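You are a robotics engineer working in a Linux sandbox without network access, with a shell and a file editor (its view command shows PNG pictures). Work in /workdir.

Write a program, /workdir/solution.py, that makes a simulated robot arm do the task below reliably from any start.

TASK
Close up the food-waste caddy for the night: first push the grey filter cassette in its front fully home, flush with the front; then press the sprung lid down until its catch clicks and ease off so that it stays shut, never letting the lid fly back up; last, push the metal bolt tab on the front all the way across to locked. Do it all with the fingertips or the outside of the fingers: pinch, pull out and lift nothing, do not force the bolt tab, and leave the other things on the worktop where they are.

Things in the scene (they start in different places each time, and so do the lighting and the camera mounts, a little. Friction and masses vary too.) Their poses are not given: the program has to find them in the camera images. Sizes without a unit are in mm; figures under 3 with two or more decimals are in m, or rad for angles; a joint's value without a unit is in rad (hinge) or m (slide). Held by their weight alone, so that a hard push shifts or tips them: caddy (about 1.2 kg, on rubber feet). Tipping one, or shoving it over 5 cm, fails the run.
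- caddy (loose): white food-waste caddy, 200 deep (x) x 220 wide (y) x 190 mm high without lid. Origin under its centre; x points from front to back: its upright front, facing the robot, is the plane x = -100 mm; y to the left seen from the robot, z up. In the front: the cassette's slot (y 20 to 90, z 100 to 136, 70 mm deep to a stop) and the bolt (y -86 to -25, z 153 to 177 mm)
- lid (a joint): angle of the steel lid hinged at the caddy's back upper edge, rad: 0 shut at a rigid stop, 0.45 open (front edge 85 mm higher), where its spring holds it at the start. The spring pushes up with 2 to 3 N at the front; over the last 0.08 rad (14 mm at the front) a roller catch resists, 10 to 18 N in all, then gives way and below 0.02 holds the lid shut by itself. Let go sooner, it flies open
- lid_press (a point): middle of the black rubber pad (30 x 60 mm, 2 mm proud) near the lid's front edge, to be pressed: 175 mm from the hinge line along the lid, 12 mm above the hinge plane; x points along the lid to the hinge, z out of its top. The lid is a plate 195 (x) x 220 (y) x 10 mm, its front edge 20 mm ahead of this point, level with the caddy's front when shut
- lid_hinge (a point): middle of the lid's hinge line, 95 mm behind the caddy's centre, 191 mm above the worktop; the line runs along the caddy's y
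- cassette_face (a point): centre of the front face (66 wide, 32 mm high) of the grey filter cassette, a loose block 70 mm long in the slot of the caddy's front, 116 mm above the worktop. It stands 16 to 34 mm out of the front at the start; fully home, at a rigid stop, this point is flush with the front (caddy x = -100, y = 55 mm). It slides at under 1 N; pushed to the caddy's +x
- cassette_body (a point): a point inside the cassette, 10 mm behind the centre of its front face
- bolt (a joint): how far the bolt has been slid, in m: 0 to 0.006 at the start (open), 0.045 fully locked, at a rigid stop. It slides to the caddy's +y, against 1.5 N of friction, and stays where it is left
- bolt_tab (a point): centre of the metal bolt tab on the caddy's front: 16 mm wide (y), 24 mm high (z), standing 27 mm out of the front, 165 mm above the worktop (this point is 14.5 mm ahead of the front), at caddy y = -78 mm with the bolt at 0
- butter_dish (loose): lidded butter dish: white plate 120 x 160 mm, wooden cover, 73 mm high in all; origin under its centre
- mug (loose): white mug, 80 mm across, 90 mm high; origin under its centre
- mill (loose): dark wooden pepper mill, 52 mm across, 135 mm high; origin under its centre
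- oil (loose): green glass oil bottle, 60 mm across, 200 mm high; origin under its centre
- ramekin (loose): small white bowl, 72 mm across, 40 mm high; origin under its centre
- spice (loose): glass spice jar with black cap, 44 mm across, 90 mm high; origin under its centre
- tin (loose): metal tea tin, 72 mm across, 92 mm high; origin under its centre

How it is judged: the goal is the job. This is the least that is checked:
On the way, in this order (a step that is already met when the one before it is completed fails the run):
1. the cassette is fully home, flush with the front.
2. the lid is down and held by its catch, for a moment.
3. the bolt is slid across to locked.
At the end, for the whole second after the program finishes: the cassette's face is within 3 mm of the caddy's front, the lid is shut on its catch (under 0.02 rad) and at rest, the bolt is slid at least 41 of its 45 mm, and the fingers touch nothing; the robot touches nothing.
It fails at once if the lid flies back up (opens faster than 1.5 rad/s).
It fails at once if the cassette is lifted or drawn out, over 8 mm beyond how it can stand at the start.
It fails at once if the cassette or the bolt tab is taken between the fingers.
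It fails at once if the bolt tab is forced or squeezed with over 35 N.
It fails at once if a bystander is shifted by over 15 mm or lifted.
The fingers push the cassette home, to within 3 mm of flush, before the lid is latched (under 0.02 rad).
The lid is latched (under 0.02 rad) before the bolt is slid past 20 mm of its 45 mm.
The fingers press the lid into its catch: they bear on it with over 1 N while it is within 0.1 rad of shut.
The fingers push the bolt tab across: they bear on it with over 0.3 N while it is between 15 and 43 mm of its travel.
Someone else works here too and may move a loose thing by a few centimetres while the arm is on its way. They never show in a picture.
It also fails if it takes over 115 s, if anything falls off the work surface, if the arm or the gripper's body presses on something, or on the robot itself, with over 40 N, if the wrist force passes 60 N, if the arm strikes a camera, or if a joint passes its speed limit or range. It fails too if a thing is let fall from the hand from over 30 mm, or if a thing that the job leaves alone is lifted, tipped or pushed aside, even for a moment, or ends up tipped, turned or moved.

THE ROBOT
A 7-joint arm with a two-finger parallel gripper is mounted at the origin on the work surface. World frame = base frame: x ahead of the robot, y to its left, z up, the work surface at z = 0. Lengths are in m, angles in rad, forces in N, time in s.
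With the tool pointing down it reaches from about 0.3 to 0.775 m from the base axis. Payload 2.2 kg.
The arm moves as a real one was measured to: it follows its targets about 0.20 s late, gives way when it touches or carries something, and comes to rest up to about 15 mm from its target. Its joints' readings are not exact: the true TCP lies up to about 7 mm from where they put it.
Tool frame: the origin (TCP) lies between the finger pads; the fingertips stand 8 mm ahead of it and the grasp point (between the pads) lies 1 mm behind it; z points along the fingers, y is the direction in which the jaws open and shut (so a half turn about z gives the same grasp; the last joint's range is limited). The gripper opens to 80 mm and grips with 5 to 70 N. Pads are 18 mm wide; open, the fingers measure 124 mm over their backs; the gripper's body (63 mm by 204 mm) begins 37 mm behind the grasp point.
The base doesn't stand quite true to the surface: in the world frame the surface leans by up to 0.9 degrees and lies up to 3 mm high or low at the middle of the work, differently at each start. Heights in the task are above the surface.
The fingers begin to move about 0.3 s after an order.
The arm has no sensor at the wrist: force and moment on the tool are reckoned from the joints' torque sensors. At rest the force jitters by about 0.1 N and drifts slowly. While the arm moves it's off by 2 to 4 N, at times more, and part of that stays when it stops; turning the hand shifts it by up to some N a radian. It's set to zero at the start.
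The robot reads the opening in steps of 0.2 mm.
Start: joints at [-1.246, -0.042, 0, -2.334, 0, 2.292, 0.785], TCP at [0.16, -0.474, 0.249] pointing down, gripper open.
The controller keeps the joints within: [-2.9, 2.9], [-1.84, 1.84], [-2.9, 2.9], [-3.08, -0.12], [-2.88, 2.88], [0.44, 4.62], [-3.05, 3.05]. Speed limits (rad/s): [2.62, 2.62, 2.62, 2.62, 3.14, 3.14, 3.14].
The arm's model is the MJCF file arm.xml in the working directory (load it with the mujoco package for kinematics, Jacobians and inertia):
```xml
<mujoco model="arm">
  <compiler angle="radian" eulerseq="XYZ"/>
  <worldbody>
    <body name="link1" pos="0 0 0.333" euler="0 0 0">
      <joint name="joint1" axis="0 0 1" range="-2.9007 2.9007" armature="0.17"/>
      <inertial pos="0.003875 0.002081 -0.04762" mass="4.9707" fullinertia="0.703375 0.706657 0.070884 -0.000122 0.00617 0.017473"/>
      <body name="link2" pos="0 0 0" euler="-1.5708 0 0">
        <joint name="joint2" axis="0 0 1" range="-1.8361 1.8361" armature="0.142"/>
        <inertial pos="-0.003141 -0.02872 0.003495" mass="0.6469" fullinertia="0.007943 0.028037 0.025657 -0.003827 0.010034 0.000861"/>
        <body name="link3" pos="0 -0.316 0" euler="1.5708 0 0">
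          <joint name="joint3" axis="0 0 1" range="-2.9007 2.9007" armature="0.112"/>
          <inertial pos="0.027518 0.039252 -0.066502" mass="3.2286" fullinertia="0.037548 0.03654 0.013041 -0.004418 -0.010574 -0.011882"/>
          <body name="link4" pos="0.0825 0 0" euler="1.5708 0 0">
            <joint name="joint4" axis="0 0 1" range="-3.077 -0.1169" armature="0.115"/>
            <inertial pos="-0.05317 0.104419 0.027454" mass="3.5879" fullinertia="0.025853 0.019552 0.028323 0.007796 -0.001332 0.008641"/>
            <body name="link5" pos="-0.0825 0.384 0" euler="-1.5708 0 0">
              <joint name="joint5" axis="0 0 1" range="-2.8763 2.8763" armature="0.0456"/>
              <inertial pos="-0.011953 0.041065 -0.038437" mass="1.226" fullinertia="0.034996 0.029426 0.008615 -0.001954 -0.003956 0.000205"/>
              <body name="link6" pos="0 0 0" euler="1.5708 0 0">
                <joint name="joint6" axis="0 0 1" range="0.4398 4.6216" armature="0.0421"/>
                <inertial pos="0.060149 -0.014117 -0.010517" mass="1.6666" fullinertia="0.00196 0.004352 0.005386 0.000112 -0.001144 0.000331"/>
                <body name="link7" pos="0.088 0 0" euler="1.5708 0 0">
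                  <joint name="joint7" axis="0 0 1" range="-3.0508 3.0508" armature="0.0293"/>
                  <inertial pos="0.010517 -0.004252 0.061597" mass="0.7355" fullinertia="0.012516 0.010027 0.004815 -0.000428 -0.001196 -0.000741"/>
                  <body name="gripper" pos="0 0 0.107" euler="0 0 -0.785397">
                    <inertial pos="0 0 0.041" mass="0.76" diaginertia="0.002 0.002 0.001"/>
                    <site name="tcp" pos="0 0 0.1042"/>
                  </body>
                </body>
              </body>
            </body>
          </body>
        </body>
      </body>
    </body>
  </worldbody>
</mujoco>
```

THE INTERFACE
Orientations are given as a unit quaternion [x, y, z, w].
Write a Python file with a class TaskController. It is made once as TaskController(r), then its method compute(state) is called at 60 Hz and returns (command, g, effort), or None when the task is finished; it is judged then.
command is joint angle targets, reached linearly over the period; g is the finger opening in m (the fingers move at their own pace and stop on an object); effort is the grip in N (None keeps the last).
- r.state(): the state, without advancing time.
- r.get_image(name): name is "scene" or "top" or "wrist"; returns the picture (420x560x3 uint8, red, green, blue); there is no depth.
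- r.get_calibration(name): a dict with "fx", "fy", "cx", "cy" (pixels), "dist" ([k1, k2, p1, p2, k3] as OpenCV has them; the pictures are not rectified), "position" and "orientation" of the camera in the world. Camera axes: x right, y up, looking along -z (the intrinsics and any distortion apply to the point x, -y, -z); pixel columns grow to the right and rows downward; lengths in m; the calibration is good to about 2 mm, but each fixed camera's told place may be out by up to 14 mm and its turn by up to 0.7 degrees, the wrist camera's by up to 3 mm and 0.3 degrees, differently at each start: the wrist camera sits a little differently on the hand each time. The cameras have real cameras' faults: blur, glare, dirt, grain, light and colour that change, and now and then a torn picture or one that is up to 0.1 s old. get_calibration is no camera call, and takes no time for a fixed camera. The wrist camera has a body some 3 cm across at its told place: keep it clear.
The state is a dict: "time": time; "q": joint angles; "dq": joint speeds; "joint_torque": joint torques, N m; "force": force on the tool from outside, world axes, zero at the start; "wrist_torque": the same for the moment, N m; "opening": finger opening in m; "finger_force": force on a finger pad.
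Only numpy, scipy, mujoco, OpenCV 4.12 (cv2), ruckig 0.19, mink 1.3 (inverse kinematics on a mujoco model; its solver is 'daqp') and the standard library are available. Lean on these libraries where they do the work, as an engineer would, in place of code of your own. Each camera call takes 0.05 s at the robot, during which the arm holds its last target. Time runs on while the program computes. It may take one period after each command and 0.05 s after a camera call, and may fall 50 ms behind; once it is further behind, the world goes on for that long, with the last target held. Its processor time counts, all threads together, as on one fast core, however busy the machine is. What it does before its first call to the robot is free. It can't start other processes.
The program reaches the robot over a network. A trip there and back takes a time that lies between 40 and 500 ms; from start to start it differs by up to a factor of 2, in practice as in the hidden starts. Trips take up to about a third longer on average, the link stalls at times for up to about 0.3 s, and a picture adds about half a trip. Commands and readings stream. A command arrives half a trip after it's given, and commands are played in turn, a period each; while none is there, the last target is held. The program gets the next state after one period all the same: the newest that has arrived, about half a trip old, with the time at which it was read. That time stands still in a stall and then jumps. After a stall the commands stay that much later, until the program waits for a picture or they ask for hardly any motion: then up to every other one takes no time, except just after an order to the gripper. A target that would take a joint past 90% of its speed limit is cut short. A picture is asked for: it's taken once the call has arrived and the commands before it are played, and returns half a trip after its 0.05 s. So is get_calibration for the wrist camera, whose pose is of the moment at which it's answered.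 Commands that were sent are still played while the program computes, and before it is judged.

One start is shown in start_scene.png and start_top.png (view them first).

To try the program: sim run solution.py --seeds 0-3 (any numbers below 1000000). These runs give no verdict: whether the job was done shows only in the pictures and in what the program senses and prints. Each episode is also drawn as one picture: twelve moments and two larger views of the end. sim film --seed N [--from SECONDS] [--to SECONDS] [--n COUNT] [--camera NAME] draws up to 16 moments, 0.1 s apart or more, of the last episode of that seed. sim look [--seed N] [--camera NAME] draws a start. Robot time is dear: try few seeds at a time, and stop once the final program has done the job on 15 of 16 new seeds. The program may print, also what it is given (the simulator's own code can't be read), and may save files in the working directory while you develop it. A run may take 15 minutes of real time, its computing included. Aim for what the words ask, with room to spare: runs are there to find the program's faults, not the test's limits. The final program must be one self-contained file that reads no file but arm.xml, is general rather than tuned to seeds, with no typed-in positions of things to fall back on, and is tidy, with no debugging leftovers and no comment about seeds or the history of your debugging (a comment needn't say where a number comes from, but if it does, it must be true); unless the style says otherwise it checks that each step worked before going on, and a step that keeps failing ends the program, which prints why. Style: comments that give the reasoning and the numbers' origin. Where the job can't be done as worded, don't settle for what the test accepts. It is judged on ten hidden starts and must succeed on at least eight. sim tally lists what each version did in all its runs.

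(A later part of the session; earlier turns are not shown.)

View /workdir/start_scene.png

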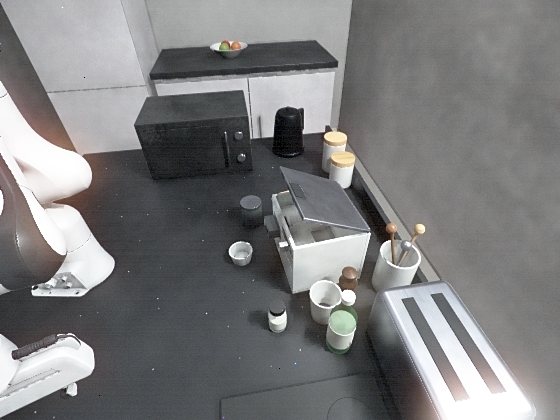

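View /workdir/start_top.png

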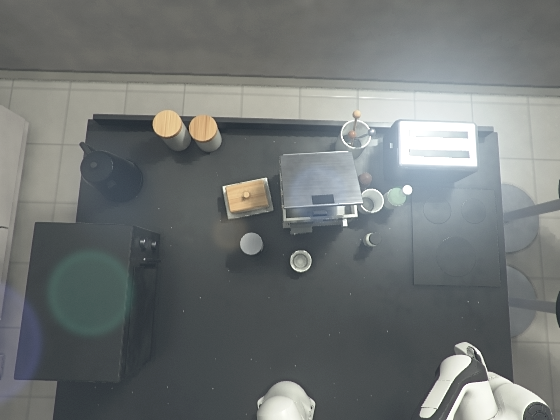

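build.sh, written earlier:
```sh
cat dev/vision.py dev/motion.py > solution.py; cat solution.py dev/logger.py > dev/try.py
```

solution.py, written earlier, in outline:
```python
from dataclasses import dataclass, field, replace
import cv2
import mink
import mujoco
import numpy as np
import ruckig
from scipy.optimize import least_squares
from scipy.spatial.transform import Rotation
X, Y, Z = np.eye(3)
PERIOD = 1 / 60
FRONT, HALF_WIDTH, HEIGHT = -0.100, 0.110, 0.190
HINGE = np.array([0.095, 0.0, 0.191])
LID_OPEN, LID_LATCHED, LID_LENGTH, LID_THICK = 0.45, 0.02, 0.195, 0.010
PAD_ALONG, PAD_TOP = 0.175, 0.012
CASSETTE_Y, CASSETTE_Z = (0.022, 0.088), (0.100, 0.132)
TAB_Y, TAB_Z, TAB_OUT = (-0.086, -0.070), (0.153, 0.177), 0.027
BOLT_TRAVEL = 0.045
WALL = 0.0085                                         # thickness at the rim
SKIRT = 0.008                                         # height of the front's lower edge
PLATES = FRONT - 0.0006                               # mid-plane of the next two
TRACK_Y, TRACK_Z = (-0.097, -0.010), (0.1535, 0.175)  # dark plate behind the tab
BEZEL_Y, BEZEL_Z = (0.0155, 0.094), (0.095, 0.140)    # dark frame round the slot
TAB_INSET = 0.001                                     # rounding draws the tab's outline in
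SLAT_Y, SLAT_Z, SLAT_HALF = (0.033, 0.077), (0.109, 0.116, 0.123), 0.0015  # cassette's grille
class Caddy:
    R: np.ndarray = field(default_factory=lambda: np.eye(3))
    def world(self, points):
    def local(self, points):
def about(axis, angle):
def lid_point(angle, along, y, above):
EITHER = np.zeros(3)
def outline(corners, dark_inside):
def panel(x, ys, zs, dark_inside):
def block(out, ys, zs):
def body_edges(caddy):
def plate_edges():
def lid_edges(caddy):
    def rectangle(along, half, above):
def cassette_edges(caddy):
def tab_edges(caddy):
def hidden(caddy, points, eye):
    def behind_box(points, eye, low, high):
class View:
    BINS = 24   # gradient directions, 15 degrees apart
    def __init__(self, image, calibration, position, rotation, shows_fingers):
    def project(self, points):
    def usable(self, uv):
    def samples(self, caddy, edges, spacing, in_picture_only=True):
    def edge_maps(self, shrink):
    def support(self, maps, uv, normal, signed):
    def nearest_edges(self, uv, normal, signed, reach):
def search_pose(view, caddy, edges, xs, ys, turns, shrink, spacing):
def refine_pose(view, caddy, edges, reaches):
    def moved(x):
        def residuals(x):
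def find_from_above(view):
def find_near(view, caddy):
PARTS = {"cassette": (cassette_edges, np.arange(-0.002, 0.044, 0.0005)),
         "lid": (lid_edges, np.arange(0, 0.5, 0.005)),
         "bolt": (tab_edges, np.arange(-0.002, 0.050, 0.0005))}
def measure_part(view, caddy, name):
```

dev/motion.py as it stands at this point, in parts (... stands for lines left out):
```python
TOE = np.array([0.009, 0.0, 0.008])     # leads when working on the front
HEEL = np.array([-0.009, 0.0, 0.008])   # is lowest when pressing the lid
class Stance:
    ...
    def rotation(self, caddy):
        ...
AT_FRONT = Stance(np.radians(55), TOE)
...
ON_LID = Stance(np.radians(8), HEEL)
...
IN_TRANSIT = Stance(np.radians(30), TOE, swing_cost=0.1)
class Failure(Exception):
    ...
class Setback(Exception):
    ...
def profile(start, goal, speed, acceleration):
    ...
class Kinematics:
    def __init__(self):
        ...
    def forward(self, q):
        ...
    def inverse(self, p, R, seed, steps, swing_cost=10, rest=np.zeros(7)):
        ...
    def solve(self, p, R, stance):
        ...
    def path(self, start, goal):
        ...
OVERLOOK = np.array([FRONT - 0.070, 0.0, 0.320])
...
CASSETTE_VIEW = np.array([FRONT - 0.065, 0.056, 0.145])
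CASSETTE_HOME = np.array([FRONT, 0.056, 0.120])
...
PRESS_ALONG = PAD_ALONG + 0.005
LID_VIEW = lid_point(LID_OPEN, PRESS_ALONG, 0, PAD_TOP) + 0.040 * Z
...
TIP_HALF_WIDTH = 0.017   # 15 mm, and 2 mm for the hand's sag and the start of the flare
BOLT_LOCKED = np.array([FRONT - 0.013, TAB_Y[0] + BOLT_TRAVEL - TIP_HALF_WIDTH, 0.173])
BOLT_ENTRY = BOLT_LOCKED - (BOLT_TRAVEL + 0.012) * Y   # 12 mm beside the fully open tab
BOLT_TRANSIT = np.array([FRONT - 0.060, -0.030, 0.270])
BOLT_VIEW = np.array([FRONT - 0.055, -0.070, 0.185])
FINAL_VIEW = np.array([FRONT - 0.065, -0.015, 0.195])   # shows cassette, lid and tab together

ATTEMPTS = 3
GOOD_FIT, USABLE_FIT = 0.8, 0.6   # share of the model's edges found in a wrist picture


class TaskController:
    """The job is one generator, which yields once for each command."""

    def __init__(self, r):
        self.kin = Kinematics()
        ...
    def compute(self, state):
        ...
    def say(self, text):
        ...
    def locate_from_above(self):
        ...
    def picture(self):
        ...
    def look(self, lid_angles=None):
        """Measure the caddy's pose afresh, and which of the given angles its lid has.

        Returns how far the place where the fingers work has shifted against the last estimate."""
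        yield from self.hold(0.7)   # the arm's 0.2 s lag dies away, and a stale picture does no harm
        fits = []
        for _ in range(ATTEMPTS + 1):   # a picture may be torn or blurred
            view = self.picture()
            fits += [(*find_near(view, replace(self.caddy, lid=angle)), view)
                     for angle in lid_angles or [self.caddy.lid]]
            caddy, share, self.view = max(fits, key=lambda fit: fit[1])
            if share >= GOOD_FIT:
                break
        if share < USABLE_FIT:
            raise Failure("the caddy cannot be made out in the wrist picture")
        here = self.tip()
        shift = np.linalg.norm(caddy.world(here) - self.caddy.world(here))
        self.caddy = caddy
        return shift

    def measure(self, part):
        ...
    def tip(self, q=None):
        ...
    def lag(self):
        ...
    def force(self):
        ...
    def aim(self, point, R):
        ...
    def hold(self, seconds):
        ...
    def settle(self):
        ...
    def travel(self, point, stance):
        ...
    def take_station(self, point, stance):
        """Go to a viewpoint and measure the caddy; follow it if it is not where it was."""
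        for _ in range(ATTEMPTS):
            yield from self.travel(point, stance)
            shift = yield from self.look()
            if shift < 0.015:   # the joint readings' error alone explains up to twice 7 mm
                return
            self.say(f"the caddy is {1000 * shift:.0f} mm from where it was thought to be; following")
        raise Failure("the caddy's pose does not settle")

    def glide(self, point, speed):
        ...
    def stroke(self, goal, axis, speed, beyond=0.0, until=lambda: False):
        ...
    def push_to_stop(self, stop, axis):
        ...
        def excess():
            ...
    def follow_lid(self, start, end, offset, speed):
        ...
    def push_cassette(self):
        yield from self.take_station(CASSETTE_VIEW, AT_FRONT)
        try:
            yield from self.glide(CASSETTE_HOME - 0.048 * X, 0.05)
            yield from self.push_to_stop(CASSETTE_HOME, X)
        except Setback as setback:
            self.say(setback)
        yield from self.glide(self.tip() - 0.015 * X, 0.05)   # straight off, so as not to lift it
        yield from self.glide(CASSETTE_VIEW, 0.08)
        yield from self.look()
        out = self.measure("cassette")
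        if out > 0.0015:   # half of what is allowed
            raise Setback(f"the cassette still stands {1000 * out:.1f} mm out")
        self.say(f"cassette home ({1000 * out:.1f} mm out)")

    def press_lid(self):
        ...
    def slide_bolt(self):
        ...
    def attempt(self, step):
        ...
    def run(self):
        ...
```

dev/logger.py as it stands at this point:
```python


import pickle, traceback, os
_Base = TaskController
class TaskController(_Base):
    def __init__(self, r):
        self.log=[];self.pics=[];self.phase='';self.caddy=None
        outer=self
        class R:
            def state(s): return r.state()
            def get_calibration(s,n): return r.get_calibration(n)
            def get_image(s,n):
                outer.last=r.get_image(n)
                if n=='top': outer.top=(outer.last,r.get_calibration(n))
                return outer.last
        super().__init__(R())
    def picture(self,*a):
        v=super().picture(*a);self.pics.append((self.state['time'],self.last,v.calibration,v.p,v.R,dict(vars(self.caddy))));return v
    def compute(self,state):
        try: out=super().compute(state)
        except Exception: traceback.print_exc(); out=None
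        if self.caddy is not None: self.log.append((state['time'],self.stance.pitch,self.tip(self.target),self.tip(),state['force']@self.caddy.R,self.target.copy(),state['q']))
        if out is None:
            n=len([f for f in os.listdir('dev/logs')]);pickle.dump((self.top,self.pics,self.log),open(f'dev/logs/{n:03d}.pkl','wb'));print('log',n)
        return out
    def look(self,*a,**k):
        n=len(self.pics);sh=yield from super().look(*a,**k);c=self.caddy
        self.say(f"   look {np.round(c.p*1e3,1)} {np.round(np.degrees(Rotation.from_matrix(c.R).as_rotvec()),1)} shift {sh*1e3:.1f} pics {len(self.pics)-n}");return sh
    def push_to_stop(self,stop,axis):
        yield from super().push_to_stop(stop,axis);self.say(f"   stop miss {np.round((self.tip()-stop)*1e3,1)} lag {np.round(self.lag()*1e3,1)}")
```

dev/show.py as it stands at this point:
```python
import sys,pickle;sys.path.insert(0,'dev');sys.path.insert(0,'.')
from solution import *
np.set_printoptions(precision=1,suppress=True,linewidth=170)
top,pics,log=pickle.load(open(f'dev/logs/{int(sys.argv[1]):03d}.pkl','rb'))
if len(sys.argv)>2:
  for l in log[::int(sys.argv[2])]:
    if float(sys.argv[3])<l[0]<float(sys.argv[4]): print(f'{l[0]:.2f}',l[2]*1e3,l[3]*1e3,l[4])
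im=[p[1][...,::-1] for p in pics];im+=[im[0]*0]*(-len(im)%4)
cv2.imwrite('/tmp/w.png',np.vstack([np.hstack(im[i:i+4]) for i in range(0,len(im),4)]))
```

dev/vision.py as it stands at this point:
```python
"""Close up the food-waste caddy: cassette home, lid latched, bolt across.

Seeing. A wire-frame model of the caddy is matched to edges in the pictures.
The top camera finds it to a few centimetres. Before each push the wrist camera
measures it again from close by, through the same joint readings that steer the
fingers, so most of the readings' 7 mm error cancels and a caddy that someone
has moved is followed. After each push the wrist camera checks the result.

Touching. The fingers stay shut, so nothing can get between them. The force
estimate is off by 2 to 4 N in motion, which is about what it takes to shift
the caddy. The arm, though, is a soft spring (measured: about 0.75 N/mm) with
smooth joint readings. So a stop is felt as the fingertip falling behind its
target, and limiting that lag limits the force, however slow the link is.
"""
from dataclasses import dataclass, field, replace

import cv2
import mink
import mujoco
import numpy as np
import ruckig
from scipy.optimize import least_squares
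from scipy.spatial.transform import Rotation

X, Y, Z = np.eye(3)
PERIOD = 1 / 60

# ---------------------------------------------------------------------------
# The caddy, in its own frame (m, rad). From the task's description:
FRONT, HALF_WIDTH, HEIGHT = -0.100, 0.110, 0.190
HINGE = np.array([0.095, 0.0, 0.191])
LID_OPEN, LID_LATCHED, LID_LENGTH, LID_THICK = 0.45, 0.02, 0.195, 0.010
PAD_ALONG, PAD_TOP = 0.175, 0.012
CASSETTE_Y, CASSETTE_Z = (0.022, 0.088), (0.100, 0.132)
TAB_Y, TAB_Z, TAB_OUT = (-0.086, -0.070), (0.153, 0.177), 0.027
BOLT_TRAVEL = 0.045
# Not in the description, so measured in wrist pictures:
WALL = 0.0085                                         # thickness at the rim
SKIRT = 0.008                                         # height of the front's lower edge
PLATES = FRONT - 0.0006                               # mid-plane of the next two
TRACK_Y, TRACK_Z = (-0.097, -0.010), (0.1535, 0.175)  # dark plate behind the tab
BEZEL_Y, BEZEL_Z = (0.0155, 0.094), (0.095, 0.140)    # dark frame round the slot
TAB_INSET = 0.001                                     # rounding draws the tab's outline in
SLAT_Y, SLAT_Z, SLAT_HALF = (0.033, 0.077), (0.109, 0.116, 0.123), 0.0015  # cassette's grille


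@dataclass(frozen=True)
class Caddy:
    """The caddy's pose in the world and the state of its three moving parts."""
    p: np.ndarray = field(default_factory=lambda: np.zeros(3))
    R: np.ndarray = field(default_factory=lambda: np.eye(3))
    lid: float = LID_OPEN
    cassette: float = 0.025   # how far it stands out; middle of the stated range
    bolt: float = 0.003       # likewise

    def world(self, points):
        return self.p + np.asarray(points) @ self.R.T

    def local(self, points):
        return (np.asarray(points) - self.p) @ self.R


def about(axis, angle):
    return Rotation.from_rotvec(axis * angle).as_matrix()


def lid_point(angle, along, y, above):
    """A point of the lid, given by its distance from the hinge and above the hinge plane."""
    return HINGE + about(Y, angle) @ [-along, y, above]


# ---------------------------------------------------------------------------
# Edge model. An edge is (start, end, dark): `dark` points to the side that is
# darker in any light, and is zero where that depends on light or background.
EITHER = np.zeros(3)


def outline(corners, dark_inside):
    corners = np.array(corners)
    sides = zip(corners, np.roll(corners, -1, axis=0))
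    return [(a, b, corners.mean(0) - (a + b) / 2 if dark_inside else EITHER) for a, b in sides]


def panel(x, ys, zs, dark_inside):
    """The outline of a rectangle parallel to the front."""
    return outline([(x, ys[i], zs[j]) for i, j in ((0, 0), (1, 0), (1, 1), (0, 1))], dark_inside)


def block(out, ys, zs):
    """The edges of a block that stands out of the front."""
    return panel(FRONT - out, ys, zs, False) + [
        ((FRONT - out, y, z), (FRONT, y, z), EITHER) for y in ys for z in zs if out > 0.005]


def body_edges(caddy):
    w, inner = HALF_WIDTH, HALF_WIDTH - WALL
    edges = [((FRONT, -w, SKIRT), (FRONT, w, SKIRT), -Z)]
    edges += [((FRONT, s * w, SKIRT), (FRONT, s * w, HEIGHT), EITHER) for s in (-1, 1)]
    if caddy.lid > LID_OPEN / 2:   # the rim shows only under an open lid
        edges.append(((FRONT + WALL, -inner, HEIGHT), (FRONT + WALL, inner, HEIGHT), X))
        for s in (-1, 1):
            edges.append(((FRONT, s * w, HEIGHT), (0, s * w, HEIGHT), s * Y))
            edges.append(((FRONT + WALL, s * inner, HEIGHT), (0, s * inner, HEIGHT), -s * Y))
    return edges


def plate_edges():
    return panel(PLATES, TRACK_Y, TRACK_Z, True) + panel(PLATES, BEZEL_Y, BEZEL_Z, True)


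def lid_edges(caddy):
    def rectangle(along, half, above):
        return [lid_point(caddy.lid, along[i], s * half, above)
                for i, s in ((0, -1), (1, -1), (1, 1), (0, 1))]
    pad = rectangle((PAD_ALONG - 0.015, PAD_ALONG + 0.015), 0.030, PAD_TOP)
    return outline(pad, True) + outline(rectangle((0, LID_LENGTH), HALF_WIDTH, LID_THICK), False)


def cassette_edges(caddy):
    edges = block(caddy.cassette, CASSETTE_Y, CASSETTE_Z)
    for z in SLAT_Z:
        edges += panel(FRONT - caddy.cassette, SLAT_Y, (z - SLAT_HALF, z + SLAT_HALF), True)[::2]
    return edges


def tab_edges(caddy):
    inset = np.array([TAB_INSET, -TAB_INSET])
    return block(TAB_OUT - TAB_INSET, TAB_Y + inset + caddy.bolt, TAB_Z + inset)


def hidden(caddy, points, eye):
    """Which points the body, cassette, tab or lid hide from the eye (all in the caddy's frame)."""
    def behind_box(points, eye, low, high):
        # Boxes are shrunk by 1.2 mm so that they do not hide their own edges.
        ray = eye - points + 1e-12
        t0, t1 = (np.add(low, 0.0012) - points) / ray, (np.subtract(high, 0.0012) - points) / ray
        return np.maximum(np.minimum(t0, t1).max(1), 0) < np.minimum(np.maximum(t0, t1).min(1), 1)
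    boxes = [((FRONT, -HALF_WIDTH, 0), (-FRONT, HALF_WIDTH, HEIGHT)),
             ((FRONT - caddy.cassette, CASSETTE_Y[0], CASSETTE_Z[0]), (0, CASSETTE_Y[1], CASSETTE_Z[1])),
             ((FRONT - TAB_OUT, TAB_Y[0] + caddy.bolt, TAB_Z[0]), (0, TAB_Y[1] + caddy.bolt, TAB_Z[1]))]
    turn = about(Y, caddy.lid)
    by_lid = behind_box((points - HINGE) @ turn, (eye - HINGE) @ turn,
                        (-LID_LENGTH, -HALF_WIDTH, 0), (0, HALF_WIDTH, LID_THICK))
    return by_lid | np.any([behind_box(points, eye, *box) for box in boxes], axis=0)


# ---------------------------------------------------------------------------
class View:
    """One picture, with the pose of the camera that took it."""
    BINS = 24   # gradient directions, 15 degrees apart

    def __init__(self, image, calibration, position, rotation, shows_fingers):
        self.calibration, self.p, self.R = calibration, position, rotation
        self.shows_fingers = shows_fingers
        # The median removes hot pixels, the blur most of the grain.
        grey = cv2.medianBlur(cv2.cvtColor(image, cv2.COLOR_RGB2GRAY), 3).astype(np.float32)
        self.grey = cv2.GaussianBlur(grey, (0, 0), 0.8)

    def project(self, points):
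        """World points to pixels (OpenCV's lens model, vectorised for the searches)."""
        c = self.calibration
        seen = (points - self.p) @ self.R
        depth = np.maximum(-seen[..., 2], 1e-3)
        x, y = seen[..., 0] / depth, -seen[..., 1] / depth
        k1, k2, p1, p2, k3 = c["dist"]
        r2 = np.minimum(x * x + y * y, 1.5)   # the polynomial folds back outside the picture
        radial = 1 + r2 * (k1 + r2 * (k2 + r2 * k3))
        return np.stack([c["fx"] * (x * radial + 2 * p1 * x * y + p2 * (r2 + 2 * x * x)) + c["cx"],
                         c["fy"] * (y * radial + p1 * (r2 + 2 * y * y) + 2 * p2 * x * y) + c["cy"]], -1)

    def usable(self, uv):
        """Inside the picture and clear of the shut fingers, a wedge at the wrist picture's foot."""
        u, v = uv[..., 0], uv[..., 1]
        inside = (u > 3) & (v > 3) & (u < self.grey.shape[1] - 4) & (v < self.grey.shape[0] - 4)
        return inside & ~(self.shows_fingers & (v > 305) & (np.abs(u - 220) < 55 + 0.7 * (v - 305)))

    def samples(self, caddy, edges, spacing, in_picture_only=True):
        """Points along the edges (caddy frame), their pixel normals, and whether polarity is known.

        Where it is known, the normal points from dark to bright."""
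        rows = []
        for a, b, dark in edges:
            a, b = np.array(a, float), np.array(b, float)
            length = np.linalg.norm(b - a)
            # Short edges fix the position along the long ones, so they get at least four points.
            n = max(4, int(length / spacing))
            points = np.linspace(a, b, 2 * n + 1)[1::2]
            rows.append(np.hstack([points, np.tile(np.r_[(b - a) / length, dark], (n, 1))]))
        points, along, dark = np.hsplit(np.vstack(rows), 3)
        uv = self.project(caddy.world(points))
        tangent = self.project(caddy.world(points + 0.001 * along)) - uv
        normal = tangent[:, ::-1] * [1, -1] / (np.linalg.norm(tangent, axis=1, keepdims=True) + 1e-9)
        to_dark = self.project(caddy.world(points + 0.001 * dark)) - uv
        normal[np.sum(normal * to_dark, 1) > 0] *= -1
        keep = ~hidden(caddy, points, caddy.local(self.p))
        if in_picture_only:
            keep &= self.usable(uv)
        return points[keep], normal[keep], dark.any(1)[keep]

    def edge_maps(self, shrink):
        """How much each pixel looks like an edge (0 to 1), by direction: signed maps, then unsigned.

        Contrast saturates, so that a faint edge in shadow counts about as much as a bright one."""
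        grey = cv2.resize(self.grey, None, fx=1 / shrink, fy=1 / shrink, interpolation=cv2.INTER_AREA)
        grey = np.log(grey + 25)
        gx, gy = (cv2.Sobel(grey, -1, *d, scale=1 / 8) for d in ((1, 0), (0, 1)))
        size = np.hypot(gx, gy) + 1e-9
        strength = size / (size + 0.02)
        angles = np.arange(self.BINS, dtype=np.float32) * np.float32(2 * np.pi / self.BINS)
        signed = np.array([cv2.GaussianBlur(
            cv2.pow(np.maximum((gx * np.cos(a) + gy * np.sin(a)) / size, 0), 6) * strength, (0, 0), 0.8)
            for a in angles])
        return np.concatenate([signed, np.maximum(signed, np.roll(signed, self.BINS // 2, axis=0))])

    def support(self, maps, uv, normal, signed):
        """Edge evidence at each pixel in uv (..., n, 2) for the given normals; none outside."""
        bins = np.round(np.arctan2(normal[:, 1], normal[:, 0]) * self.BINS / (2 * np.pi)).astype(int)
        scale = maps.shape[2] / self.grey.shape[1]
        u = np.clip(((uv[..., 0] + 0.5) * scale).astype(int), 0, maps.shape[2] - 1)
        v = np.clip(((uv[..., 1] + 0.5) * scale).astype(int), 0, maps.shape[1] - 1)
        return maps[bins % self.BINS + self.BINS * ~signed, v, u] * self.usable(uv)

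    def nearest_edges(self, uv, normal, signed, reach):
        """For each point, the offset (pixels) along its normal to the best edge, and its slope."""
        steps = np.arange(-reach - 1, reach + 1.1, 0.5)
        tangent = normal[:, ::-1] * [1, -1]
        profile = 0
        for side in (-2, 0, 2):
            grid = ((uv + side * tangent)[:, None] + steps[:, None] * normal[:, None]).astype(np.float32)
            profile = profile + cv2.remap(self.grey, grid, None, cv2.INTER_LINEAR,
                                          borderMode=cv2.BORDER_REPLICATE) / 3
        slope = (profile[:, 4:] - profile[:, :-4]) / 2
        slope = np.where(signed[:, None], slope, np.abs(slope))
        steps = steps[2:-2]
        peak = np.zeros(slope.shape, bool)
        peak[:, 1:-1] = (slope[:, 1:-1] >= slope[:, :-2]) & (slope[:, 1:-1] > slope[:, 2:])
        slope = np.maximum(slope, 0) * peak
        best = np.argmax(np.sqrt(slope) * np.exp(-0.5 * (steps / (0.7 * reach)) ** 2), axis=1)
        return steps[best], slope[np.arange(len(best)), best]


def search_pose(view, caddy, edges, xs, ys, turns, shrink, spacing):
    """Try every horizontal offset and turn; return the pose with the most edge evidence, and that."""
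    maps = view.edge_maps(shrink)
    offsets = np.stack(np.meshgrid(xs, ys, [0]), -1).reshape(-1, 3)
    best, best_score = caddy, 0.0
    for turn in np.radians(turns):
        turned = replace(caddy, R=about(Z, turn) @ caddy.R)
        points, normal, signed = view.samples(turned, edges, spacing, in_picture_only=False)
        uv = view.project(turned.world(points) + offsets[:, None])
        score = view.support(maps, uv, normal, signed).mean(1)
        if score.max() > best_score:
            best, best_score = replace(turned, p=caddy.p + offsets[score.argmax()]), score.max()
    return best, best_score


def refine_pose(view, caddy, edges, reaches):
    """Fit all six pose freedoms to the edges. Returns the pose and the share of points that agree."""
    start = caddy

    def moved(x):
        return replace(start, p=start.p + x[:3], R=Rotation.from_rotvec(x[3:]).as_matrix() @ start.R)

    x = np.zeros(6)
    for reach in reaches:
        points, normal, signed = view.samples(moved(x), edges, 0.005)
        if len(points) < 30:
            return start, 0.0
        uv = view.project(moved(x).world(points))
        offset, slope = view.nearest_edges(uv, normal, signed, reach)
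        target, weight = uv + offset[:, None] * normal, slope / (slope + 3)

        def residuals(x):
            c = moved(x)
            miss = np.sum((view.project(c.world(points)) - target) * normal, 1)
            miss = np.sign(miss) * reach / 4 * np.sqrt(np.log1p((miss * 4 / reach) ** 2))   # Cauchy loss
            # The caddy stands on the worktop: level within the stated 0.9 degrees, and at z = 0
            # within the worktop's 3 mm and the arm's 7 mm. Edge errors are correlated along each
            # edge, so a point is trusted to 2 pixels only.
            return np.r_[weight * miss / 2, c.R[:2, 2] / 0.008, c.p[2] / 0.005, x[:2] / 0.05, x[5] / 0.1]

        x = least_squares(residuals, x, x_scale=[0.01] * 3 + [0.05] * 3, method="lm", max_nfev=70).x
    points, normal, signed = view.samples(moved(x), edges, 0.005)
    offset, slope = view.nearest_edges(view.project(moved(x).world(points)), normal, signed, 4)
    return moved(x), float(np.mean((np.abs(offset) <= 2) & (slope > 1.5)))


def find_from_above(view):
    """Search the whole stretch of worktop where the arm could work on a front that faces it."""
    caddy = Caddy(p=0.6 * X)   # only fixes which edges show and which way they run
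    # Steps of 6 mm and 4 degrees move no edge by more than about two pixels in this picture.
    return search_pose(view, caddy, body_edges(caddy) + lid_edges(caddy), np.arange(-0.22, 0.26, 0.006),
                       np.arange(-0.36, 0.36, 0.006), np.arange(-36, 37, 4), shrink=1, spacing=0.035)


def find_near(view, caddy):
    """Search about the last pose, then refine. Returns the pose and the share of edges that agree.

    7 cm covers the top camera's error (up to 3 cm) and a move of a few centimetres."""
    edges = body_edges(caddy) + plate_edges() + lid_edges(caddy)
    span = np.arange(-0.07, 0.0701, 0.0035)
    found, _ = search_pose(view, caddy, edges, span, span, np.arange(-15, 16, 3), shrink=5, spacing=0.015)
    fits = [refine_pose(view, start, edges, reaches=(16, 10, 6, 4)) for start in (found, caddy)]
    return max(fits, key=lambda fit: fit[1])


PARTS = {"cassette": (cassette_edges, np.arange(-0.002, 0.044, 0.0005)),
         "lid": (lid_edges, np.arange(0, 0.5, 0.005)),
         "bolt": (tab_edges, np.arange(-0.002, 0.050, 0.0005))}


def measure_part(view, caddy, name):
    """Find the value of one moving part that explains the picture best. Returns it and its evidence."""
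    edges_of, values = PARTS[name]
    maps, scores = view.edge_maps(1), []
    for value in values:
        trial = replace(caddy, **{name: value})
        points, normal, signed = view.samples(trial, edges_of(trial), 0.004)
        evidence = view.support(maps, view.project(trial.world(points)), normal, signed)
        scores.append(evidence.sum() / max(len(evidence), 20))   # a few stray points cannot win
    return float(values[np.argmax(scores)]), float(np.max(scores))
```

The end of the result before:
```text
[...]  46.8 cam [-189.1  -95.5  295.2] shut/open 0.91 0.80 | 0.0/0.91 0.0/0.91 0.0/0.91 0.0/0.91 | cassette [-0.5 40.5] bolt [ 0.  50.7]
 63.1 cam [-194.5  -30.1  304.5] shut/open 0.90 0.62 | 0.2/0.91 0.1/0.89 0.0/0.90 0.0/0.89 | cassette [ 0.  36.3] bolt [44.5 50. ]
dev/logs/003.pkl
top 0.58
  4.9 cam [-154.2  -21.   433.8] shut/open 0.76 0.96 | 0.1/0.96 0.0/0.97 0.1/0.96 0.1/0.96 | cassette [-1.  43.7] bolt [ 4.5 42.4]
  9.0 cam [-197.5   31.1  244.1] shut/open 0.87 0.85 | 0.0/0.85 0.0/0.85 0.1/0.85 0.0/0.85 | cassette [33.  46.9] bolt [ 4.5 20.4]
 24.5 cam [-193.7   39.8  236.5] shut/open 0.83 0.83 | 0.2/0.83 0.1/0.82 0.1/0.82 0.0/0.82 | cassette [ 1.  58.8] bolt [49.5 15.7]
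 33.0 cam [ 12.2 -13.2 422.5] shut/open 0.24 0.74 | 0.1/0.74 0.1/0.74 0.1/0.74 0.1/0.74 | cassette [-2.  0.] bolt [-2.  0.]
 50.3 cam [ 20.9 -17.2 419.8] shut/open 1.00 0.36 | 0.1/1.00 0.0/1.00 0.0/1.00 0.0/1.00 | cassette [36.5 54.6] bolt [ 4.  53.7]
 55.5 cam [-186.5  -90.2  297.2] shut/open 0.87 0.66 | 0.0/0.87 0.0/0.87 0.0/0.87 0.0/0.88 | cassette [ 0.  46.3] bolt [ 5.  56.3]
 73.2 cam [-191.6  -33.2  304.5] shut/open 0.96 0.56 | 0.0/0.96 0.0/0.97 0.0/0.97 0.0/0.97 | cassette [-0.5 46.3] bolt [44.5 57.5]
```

```bash
cd /workdir; python - <<'E'
s=open('dev/motion.py').read()
old=s[s.index("        if share < USABLE_FIT:"):s.index("        self.caddy = caddy\n        return shift")]
s=s.replace(old,'''        here = self.tip()
        shift = np.linalg.norm(caddy.world(here) - self.caddy.world(here))
        # In glare or deep shade, a fit that confirms the last estimate may do with fewer edges.
        if share < (WEAK_FIT if shift < SAME_PLACE else USABLE_FIT):
            raise Failure("the caddy cannot be made out in the wrist picture")
''')
s=s.replace('''GOOD_FIT, USABLE_FIT = 0.8, 0.6   # share of the model's edges found in a wrist picture
''','''# Shares of the model's edges found in a wrist picture. Measured: right fits mostly reach 0.8 to 1.
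GOOD_FIT, USABLE_FIT, WEAK_FIT = 0.8, 0.6, 0.5
SAME_PLACE = 0.015   # the joint readings' error alone puts two viewpoints up to twice 7 mm apart
''')
s=s.replace("if shift < 0.015:   # the joint readings' error alone explains up to twice 7 mm","if shift < SAME_PLACE:")
s=s.replace("if out > 0.0015:   # half of what is allowed","if out > 0.002:   # 3 mm are allowed; the picture is good to about 1 mm")
open('dev/motion.py','w').write(s)
E
sed -i 's/^_Base = /np.set_printoptions(suppress=True)\n_Base = /' dev/logger.py
sh dev/build.sh; sim run dev/try.py --seeds 5-10
```

```text
seed 5: ran (64.56 s, 2.47 s of it while the program computed)
  peaks (forces smoothed over 0.04 s; joint_speed as a share of its limit): {'wrist_N': 20.93, 'joint_speed': 0.35}
  printed:
      4.8 s     look [680.7  79.3   7.5] [ 0.4 -1.  -5.3] shift 9.5 pics 1
      8.3 s     look [677.8  89.7   6.4] [ 1.6 -0.4 -4.8] shift 6.6 pics 1
     17.5 s     stop miss [-2.1 -1.5 -0. ] lag [10.8  1.6 -1.3]
     20.9 s     look [677.8  89.9   6.3] [ 1.7 -0.5 -4.7] shift 0.4 pics 1
     20.9 s  cassette home (0.5 mm out)
     26.0 s     look [680.1  74.4   2.6] [ 0.2 -0.4 -5.6] shift 7.6 pics 1
     39.8 s     look [680.2  74.3   0.2] [ 0.1 -0.6 -6.1] shift 2.8 pics 1
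     39.8 s  lid latched
     44.7 s     look [678.7  88.8   8.1] [ 1.6 -0.7 -4.5] shift 7.6 pics 1
     57.1 s     stop miss [-2.3  1.9  0.1] lag [ 5.   7.3 -0.1]
     61.5 s     look [678.7  90.    7. ] [ 1.5 -0.7 -4.3] shift 1.5 pics 1
     61.5 s  bolt locked (45.0 mm across)
     61.5 s  finished; last picture: cassette -1.0 mm out, lid at 0.000 rad
    log 6
seed 6: ran (67.63 s, 2.55 s of it while the program computed)
  peaks (forces smoothed over 0.04 s; joint_speed as a share of its limit): {'wrist_N': 19.63, 'joint_speed': 0.35}
  printed:
      4.9 s     look [663.8 -42.1  11.5] [-0.1 -0.5 -2.9] shift 14.5 pics 1
      8.8 s     look [661.  -31.2   9. ] [ 1.  -0.1 -2.4] shift 7.2 pics 1
     18.8 s     stop miss [ 2.1  2.  -1.5] lag [ 8.4 -2.2 -1.6]
     22.4 s     look [660.9 -31.2   8.4] [ 1.   0.1 -2.4] shift 0.4 pics 1
     22.4 s  cassette home (0.0 mm out)
     27.8 s     look [663.7 -47.1   7.8] [-0.4 -0.  -3.6] shift 7.2 pics 1
     42.0 s     look [664.6 -46.2   6. ] [-0.1 -0.3 -3.7] shift 2.2 pics 1
     42.0 s  lid latched
     47.2 s     look [660.6 -32.5  10.5] [ 0.9 -0.1 -2.2] shift 7.5 pics 1
     59.7 s     stop miss [ 1.7  1.4 -4.1] lag [-6.7  6.7  8.9]
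     64.3 s     look [660.9 -31.2   8.8] [ 1.   0.  -2.2] shift 1.7 pics 1
     64.3 s  bolt locked (43.5 mm across)
     64.3 s  finished; last picture: cassette 3.0 mm out, lid at 0.000 rad
    log 5
seed 7: ran (69.4 s, 3.32 s of it while the program computed)
  peaks (forces smoothed over 0.04 s; joint_speed as a share of its limit): {'wrist_N': 19.05, 'joint_speed': 0.35}
  printed:
      5.2 s     look [667.9 105.6  10.6] [ 0.6 -1.1 -6.4] shift 9.0 pics 1
      8.8 s     look [665.6 115.1   8.7] [ 1.6 -0.7 -5.9] shift 6.1 pics 1
     19.2 s     stop miss [ 1.2 -2.5 -0.5] lag [10.9  2.7 -1.6]
     22.7 s     look [665.7 114.8   8.6] [ 1.5 -0.7 -6. ] shift 0.3 pics 1
     22.7 s  cassette home (0.5 mm out)
     27.9 s     look [664.3  99.7   6.9] [ 0.  -0.1 -6.6] shift 6.9 pics 1
     41.9 s     look [668.   99.6   6.2] [-0.1 -0.5 -6.6] shift 2.1 pics 1
     41.9 s  lid latched
     49.8 s     look [665.5 112.5   9.1] [ 0.2 -0.5 -5.9] shift 10.3 pics 4
     61.6 s     stop miss [-1.7 -1.4  0.7] lag [ 4.5  8.  -1. ]
     66.1 s     look [666.4 115.1   8.8] [ 1.4 -0.8 -5.7] shift 2.2 pics 1
     66.1 s  bolt locked (44.0 mm across)
     66.1 s  finished; last picture: cassette 0.0 mm out, lid at 0.000 rad
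    log 7
seed 8: ran (64.74 s, 2.42 s of it while the program computed)
  peaks (forces smoothed over 0.04 s; joint_speed as a share of its limit): {'wrist_N': 22.29, 'joint_speed': 0.35}
  printed:
      4.8 s     look [653.6 127.6   7.3] [-0.1 -0.7  5.8] shift 5.5 pics 1
      8.4 s     look [648.9 138.6   4.4] [ 1.  -0.1  6.6] shift 7.0 pics 1
     18.2 s     stop miss [ 0.8  0.3 -0. ] lag [10.  -0.1 -1.4]
     21.6 s     look [648.9 138.5   4.1] [ 0.9 -0.1  6.6] shift 0.3 pics 1
     21.6 s  cassette home (1.0 mm out)
     26.8 s     look [653.7 123.6   4.2] [-0.5 -0.4  5.8] shift 6.6 pics 1
     40.7 s     look [653.9 125.    1.9] [-0.  -0.5  5.6] shift 2.6 pics 1
     40.7 s  lid latched
     45.8 s     look [650.  137.5   6.7] [ 0.9 -0.4  6.9] shift 7.1 pics 1
     57.3 s     stop miss [ 0.6  0.2 -0.5] lag [1.7 6.3 0.4]
     61.6 s     look [649.7 138.7   5.3] [ 0.9 -0.3  6.8] shift 2.0 pics 1
     61.6 s  bolt locked (45.0 mm across)
     61.6 s  finished; last picture: cassette -0.5 mm out, lid at 0.000 rad
    log 4
seed 9: ran (68.99 s, 2.4 s of it while the program computed)
  peaks (forces smoothed over 0.04 s; joint_speed as a share of its limit): {'wrist_N': 20.5, 'joint_speed': 0.36}
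  printed:
      5.0 s     look [682.1 -56.5   7.6] [-0.3 -0.4  6.2] shift 14.5 pics 1
      8.8 s     look [678.3 -47.    6.8] [ 0.7 -0.3  6.7] shift 6.5 pics 1
     18.8 s     stop miss [ 0.8  0.1 -1.7] lag [ 9.6  1.  -1.7]
     22.5 s     look [678.2 -47.    6.6] [ 0.7 -0.3  6.8] shift 0.3 pics 1
     22.5 s  cassette home (0.5 mm out)
     28.0 s     look [682.8 -61.4   3.1] [-0.5 -0.3  5.3] shift 7.6 pics 1
     42.3 s     look [682.5 -61.3   1.5] [-0.5 -0.3  5.5] shift 1.6 pics 1
     42.3 s  lid latched
     47.5 s     look [677.5 -48.4   6.6] [ 0.4 -0.3  7.1] shift 7.3 pics 1
     61.0 s     stop miss [ 1.2  2.9 -3.3] lag [-4.7  8.   9.3]
     65.6 s     look [677.7 -47.4   5.7] [ 0.3 -0.2  6.9] shift 2.0 pics 1
     65.6 s  bolt locked (44.0 mm across)
     65.6 s  finished; last picture: cassette 0.0 mm out, lid at 0.000 rad
    log 9
seed 10: ran (62.69 s, 2.34 s of it while the program computed)
  peaks (forces smoothed over 0.04 s; joint_speed as a share of its limit): {'wrist_N': 21.67, 'joint_speed': 0.35}
  printed:
      4.3 s     look [685.3 -74.6   6.3] [ 0.  -0.4 -8.1] shift 6.8 pics 1
      7.9 s     look [684.7 -63.8   4.2] [ 1.3 -0.1 -7.4] shift 6.0 pics 1
     17.5 s     stop miss [0.7 1.3 0.2] lag [ 9.9 -2.1 -1.3]
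     20.8 s     look [684.6 -63.9   3.9] [ 1.2 -0.  -7.5] shift 0.2 pics 1
     20.8 s  cassette home (1.0 mm out)
     25.9 s     look [683.5 -79.4   3. ] [-0.2 -0.1 -8.6] shift 6.2 pics 1
     39.7 s     look [684.2 -78.6   0.4] [-0.1 -0.3 -8.7] shift 2.9 pics 1
     39.7 s  lid latched
     44.7 s     look [684.6 -65.3   5.7] [ 1.1 -0.3 -7.3] shift 7.0 pics 1
     55.3 s     stop miss [ 3.8 -2.1 -2.2] lag [-4.1  6.3  2.1]
     59.6 s     look [684.9 -64.4   4.2] [ 0.9 -0.1 -7.1] shift 1.6 pics 1
     59.6 s  bolt locked (44.0 mm across)
     59.6 s  finished; last picture: cassette -0.5 mm out, lid at 0.000 rad
    log 8
seed 5 drawn, picture: /workdir/pics/film_13_5.png
seed 6 drawn, picture: /workdir/pics/film_13_6.png
seed 7 drawn, picture: /workdir/pics/film_13_7.png
seed 8 drawn, picture: /workdir/pics/film_13_8.png
seed 9 drawn, picture: /workdir/pics/film_13_9.png
seed 10 drawn, picture: /workdir/pics/film_13_10.png
6 run
```

```bash
cd /workdir; cat > dev/cas.py <<'E'
import sys,pickle,glob;sys.path.insert(0,'.')
from solution import *
np.set_printoptions(precision=0,suppress=True,linewidth=200)
rows=[]
for n in map(int,sys.argv[1:]):
    top,pics,log=pickle.load(open(f'dev/logs/{n:03d}.pkl','rb'))[:3];row=[]
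    for t,im,cal,p,R,cd in ([x for x in pics if 19<x[0]<25][-1],pics[-2],pics[-1]):
        v=View(im,cal,p,R,True);c,s=find_near(v,Caddy(**cd));maps=v.edge_maps(1);sc=[]
        for val in np.arange(-.002,.008,.0005):
            tr=replace(c,cassette=val);P,N,S=v.samples(tr,cassette_edges(tr),.004);sc.append(v.support(maps,v.project(tr.world(P)),N,S).mean())
        print(n,round(t),round(s,2),np.array(sc)*100)
        yy,zz=np.meshgrid(np.linspace(.11,-.11,660),np.linspace(.2,.08,360));uv=v.project(c.world(np.stack([yy*0-.1,yy,zz],-1))).astype(np.float32)
        o=cv2.remap(im[...,::-1],uv,None,cv2.INTER_CUBIC)
        for z in SLAT_Z: cv2.line(o,(70,int((.2-z)*3e3)),(95,int((.2-z)*3e3)),(0,0,255))
        row.append(o)
    rows.append(np.hstack(row))
cv2.imwrite('/tmp/w.png',np.vstack(rows))
E
python dev/cas.py 5 7 8 4
```

View /tmp/w.png

```text
5 22 0.88 [nan nan 26. 33. 38. 38. 31. 23. 16. 16. 21. 26. 32. 34. 33. 25. 20. 19. 21. 24.]
5 47 0.95 [nan nan 41. 49. 48. 38. 30. 24. 30. 38. 38. 33. 25. 23. 25. 27. 22. 18. 16. 16.]
5 64 0.9 [nan nan 38. 39. 37. 32. 28. 23. 32. 35. 40. 33. 25. 26. 27. 33. 31. 31. 24. 19.]
7 23 0.89 [nan nan 30. 42. 54. 58. 52. 43. 33. 25. 22. 30. 40. 46. 46. 35. 25. 20. 22. 30.]
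7 50 0.79 [nan nan 42. 42. 42. 29. 27. 27. 29. 38. 41. 41. 34. 28. 26. 26. 27. 27. 27. 22.]
7 66 0.92 [nan nan 38. 46. 46. 44. 35. 29. 29. 36. 42. 42. 38. 29. 29. 31. 35. 33. 26. 23.]
8 21 0.92 [nan nan 34. 43. 51. 57. 57. 51. 39. 27. 25. 31. 39. 46. 45. 36. 28. 23. 24. 27.]
8 45 0.98 [nan nan 57. 62. 67. 54. 40. 31. 35. 46. 49. 42. 31. 24. 28. 35. 32. 30. 24. 20.]
8 60 0.99 [nan nan 55. 59. 56. 45. 36. 32. 41. 47. 48. 42. 29. 30. 33. 39. 37. 30. 26. 20.]
4 22 0.98 [nan nan 35. 44. 53. 57. 58. 53. 41. 29. 27. 34. 42. 48. 48. 40. 32. 26. 27. 30.]
4 46 0.98 [nan nan 45. 56. 60. 53. 40. 28. 30. 37. 43. 40. 32. 28. 32. 35. 36. 35. 31. 28.]
4 62 0.96 [nan nan 51. 53. 52. 45. 38. 31. 32. 38. 40. 39. 31. 32. 35. 38. 38. 33. 30. 25.]
/workdir/dev/cas.py:10: RuntimeWarning: Mean of empty slice.
  tr=replace(c,cassette=val);P,N,S=v.samples(tr,cassette_edges(tr),.004);sc.append(v.support(maps,v.project(tr.world(P)),N,S).mean())
numpy/_core/_methods.py:144: RuntimeWarning: invalid value encountered in divide
  ret = ret.dtype.type(ret / rcount)
```

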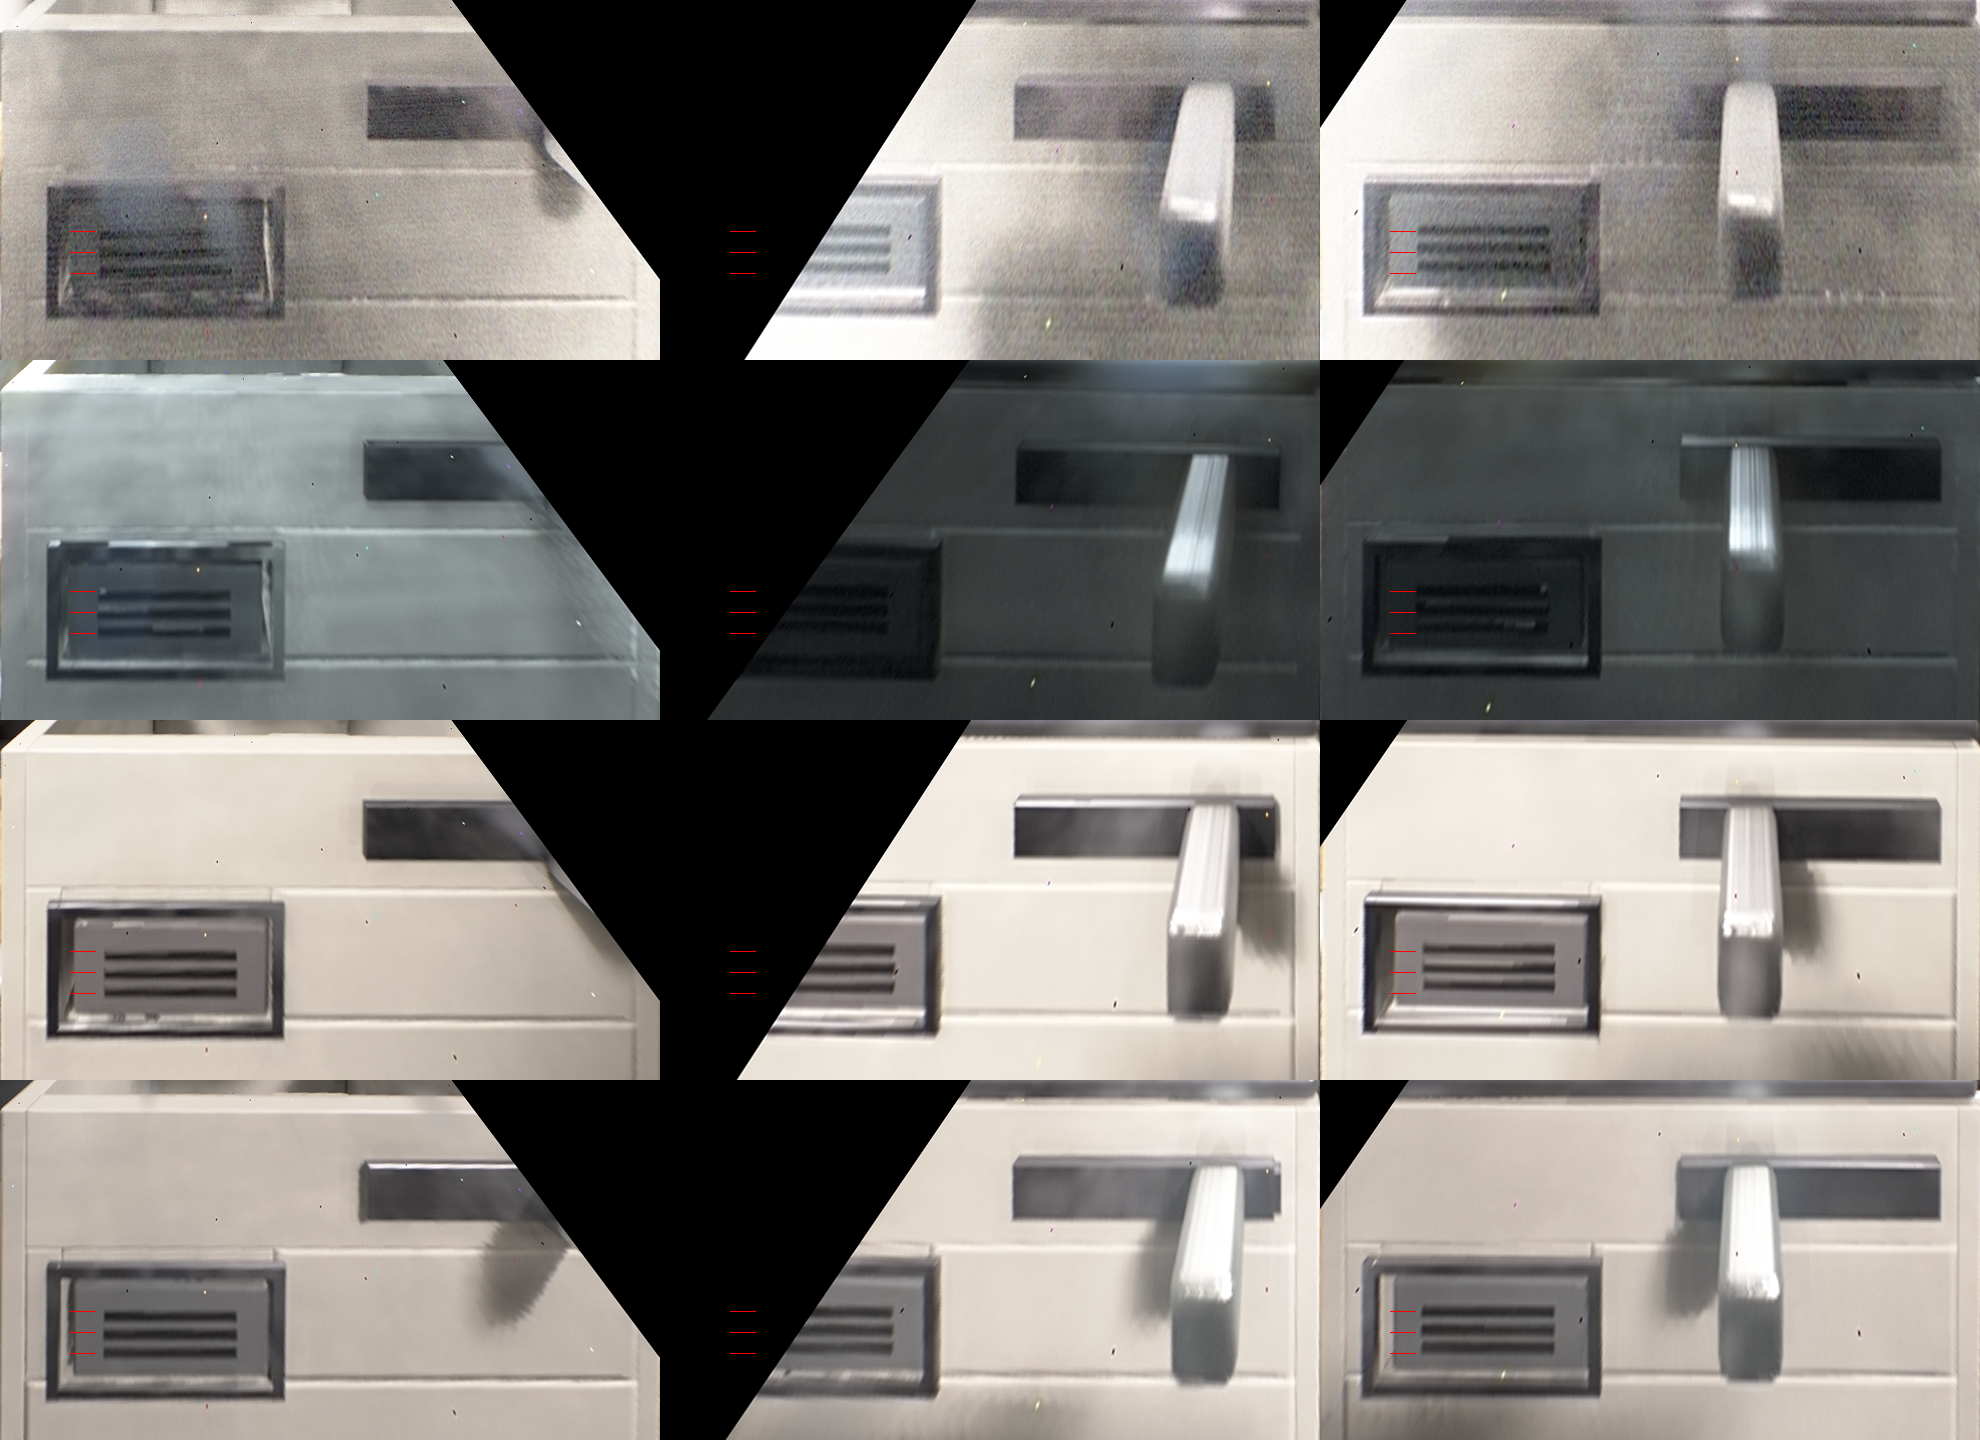

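```bash
cd /workdir; python - <<'E'
v=open('dev/vision.py').read()
v=v.replace("(0.109, 0.116, 0.123), 0.0015","(0.1095, 0.116, 0.1225), 0.0016")
v=v.replace('''PARTS = {"cassette": (cassette_edges, np.arange(-0.002, 0.044, 0.0005)),''','''def grille_match(view, caddy):
    """Correlation of the brightness down the cassette's face with three dark slats on plain grey.

    Edges alone fit nearly as well one slat off, which would misread the cassette by 4 mm."""
    y, z = np.meshgrid(np.linspace(SLAT_Y[0] + 0.003, SLAT_Y[1] - 0.003, 30),
                       np.linspace(CASSETTE_Z[0] + 0.002, CASSETTE_Z[1] - 0.002, 57))
    uv = view.project(caddy.world(np.stack([np.full_like(y, FRONT - caddy.cassette), y, z], -1)))
    seen = cv2.remap(view.grey, uv.astype(np.float32), None, cv2.INTER_LINEAR).mean(1)
    slats = np.exp(-0.5 * ((z[:, :1] - SLAT_Z) / SLAT_HALF) ** 2).sum(1)
    seen, slats = detrend(seen), detrend(slats)   # shading across the face is no evidence
    return max(0.0, -(seen @ slats) / (np.linalg.norm(seen) * np.linalg.norm(slats) + 1e-9))


PARTS = {"cassette": (cassette_edges, np.arange(-0.001, 0.044, 0.0005)),''')
v=v.replace('''        scores.append(evidence.sum() / max(len(evidence), 20))   # a few stray points cannot win
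''','''        score = evidence.sum() / max(len(evidence), 20)   # a few stray points cannot win
        scores.append((score + grille_match(view, trial)) / 2 if name == "cassette" else score)
''')
v=v.replace("from scipy.spatial","from scipy.signal import detrend\nfrom scipy.spatial")
open('dev/vision.py','w').write(v)
E
sh dev/build.sh
cat > dev/cas2.py <<'E'
import sys,pickle,glob;sys.path.insert(0,'.')
from solution import *
np.set_printoptions(precision=2,suppress=True,linewidth=200)
for n in map(int,sys.argv[1:]):
    top,pics,log=pickle.load(open(f'dev/logs/{n:03d}.pkl','rb'))[:3];o=''
    for t,im,cal,p,R,cd in (pics[1],[x for x in pics if 19<x[0]<27 and x[3][2]<.3][-1],pics[-1]):
        v=View(im,cal,p,R,True);c,s=find_near(v,Caddy(**cd));maps=v.edge_maps(1);sc=[];vals=PARTS['cassette'][1]
        for val in vals:
            tr=replace(c,cassette=val);P,N,S=v.samples(tr,cassette_edges(tr),.004);sc.append((v.support(maps,v.project(tr.world(P)),N,S).mean()+grille_match(v,tr))/2)
        sc=np.array(sc);b=vals[sc.argmax()];o+=f' | {b*1e3:5.1f} {sc.max():.2f} next {sc[abs(vals-b)>.002].max():.2f}'
    print(n,o)
E
python dev/cas2.py 0 1 2 3 4 5 6 7 8 9; sim film --seed 5 --camera top --n 4;
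```

```text
0  |  28.5 0.77 next 0.67 |   0.5 0.77 next 0.51 |   0.0 0.64 next 0.41
1  |  23.5 0.75 next 0.61 |   0.5 0.77 next 0.58 |  -0.5 0.68 next 0.49
2  |  24.0 0.72 next 0.62 |   1.0 0.70 next 0.52 |  -0.5 0.60 next 0.48
3  |  33.0 0.72 next 0.65 |   1.0 0.78 next 0.55 |  -0.5 0.67 next 0.47
4  |  19.0 0.79 next 0.67 |   0.5 0.77 next 0.51 |  -0.5 0.72 next 0.47
5  |  16.0 0.68 next 0.60 |   0.5 0.66 next 0.52 |  -0.5 0.61 next 0.46
6  |  34.0 0.69 next 0.63 |   0.5 0.76 next 0.48 |  -0.5 0.72 next 0.49
7  |  29.0 0.72 next 0.59 |   0.5 0.78 next 0.51 |  -0.5 0.65 next 0.41
8  |  25.0 0.73 next 0.66 |   0.5 0.77 next 0.55 |  -0.5 0.75 next 0.44
9  |  21.5 0.74 next 0.66 |   0.5 0.76 next 0.54 |   0.0 0.62 next 0.42
picture: /workdir/pics/part_0_5.png
```

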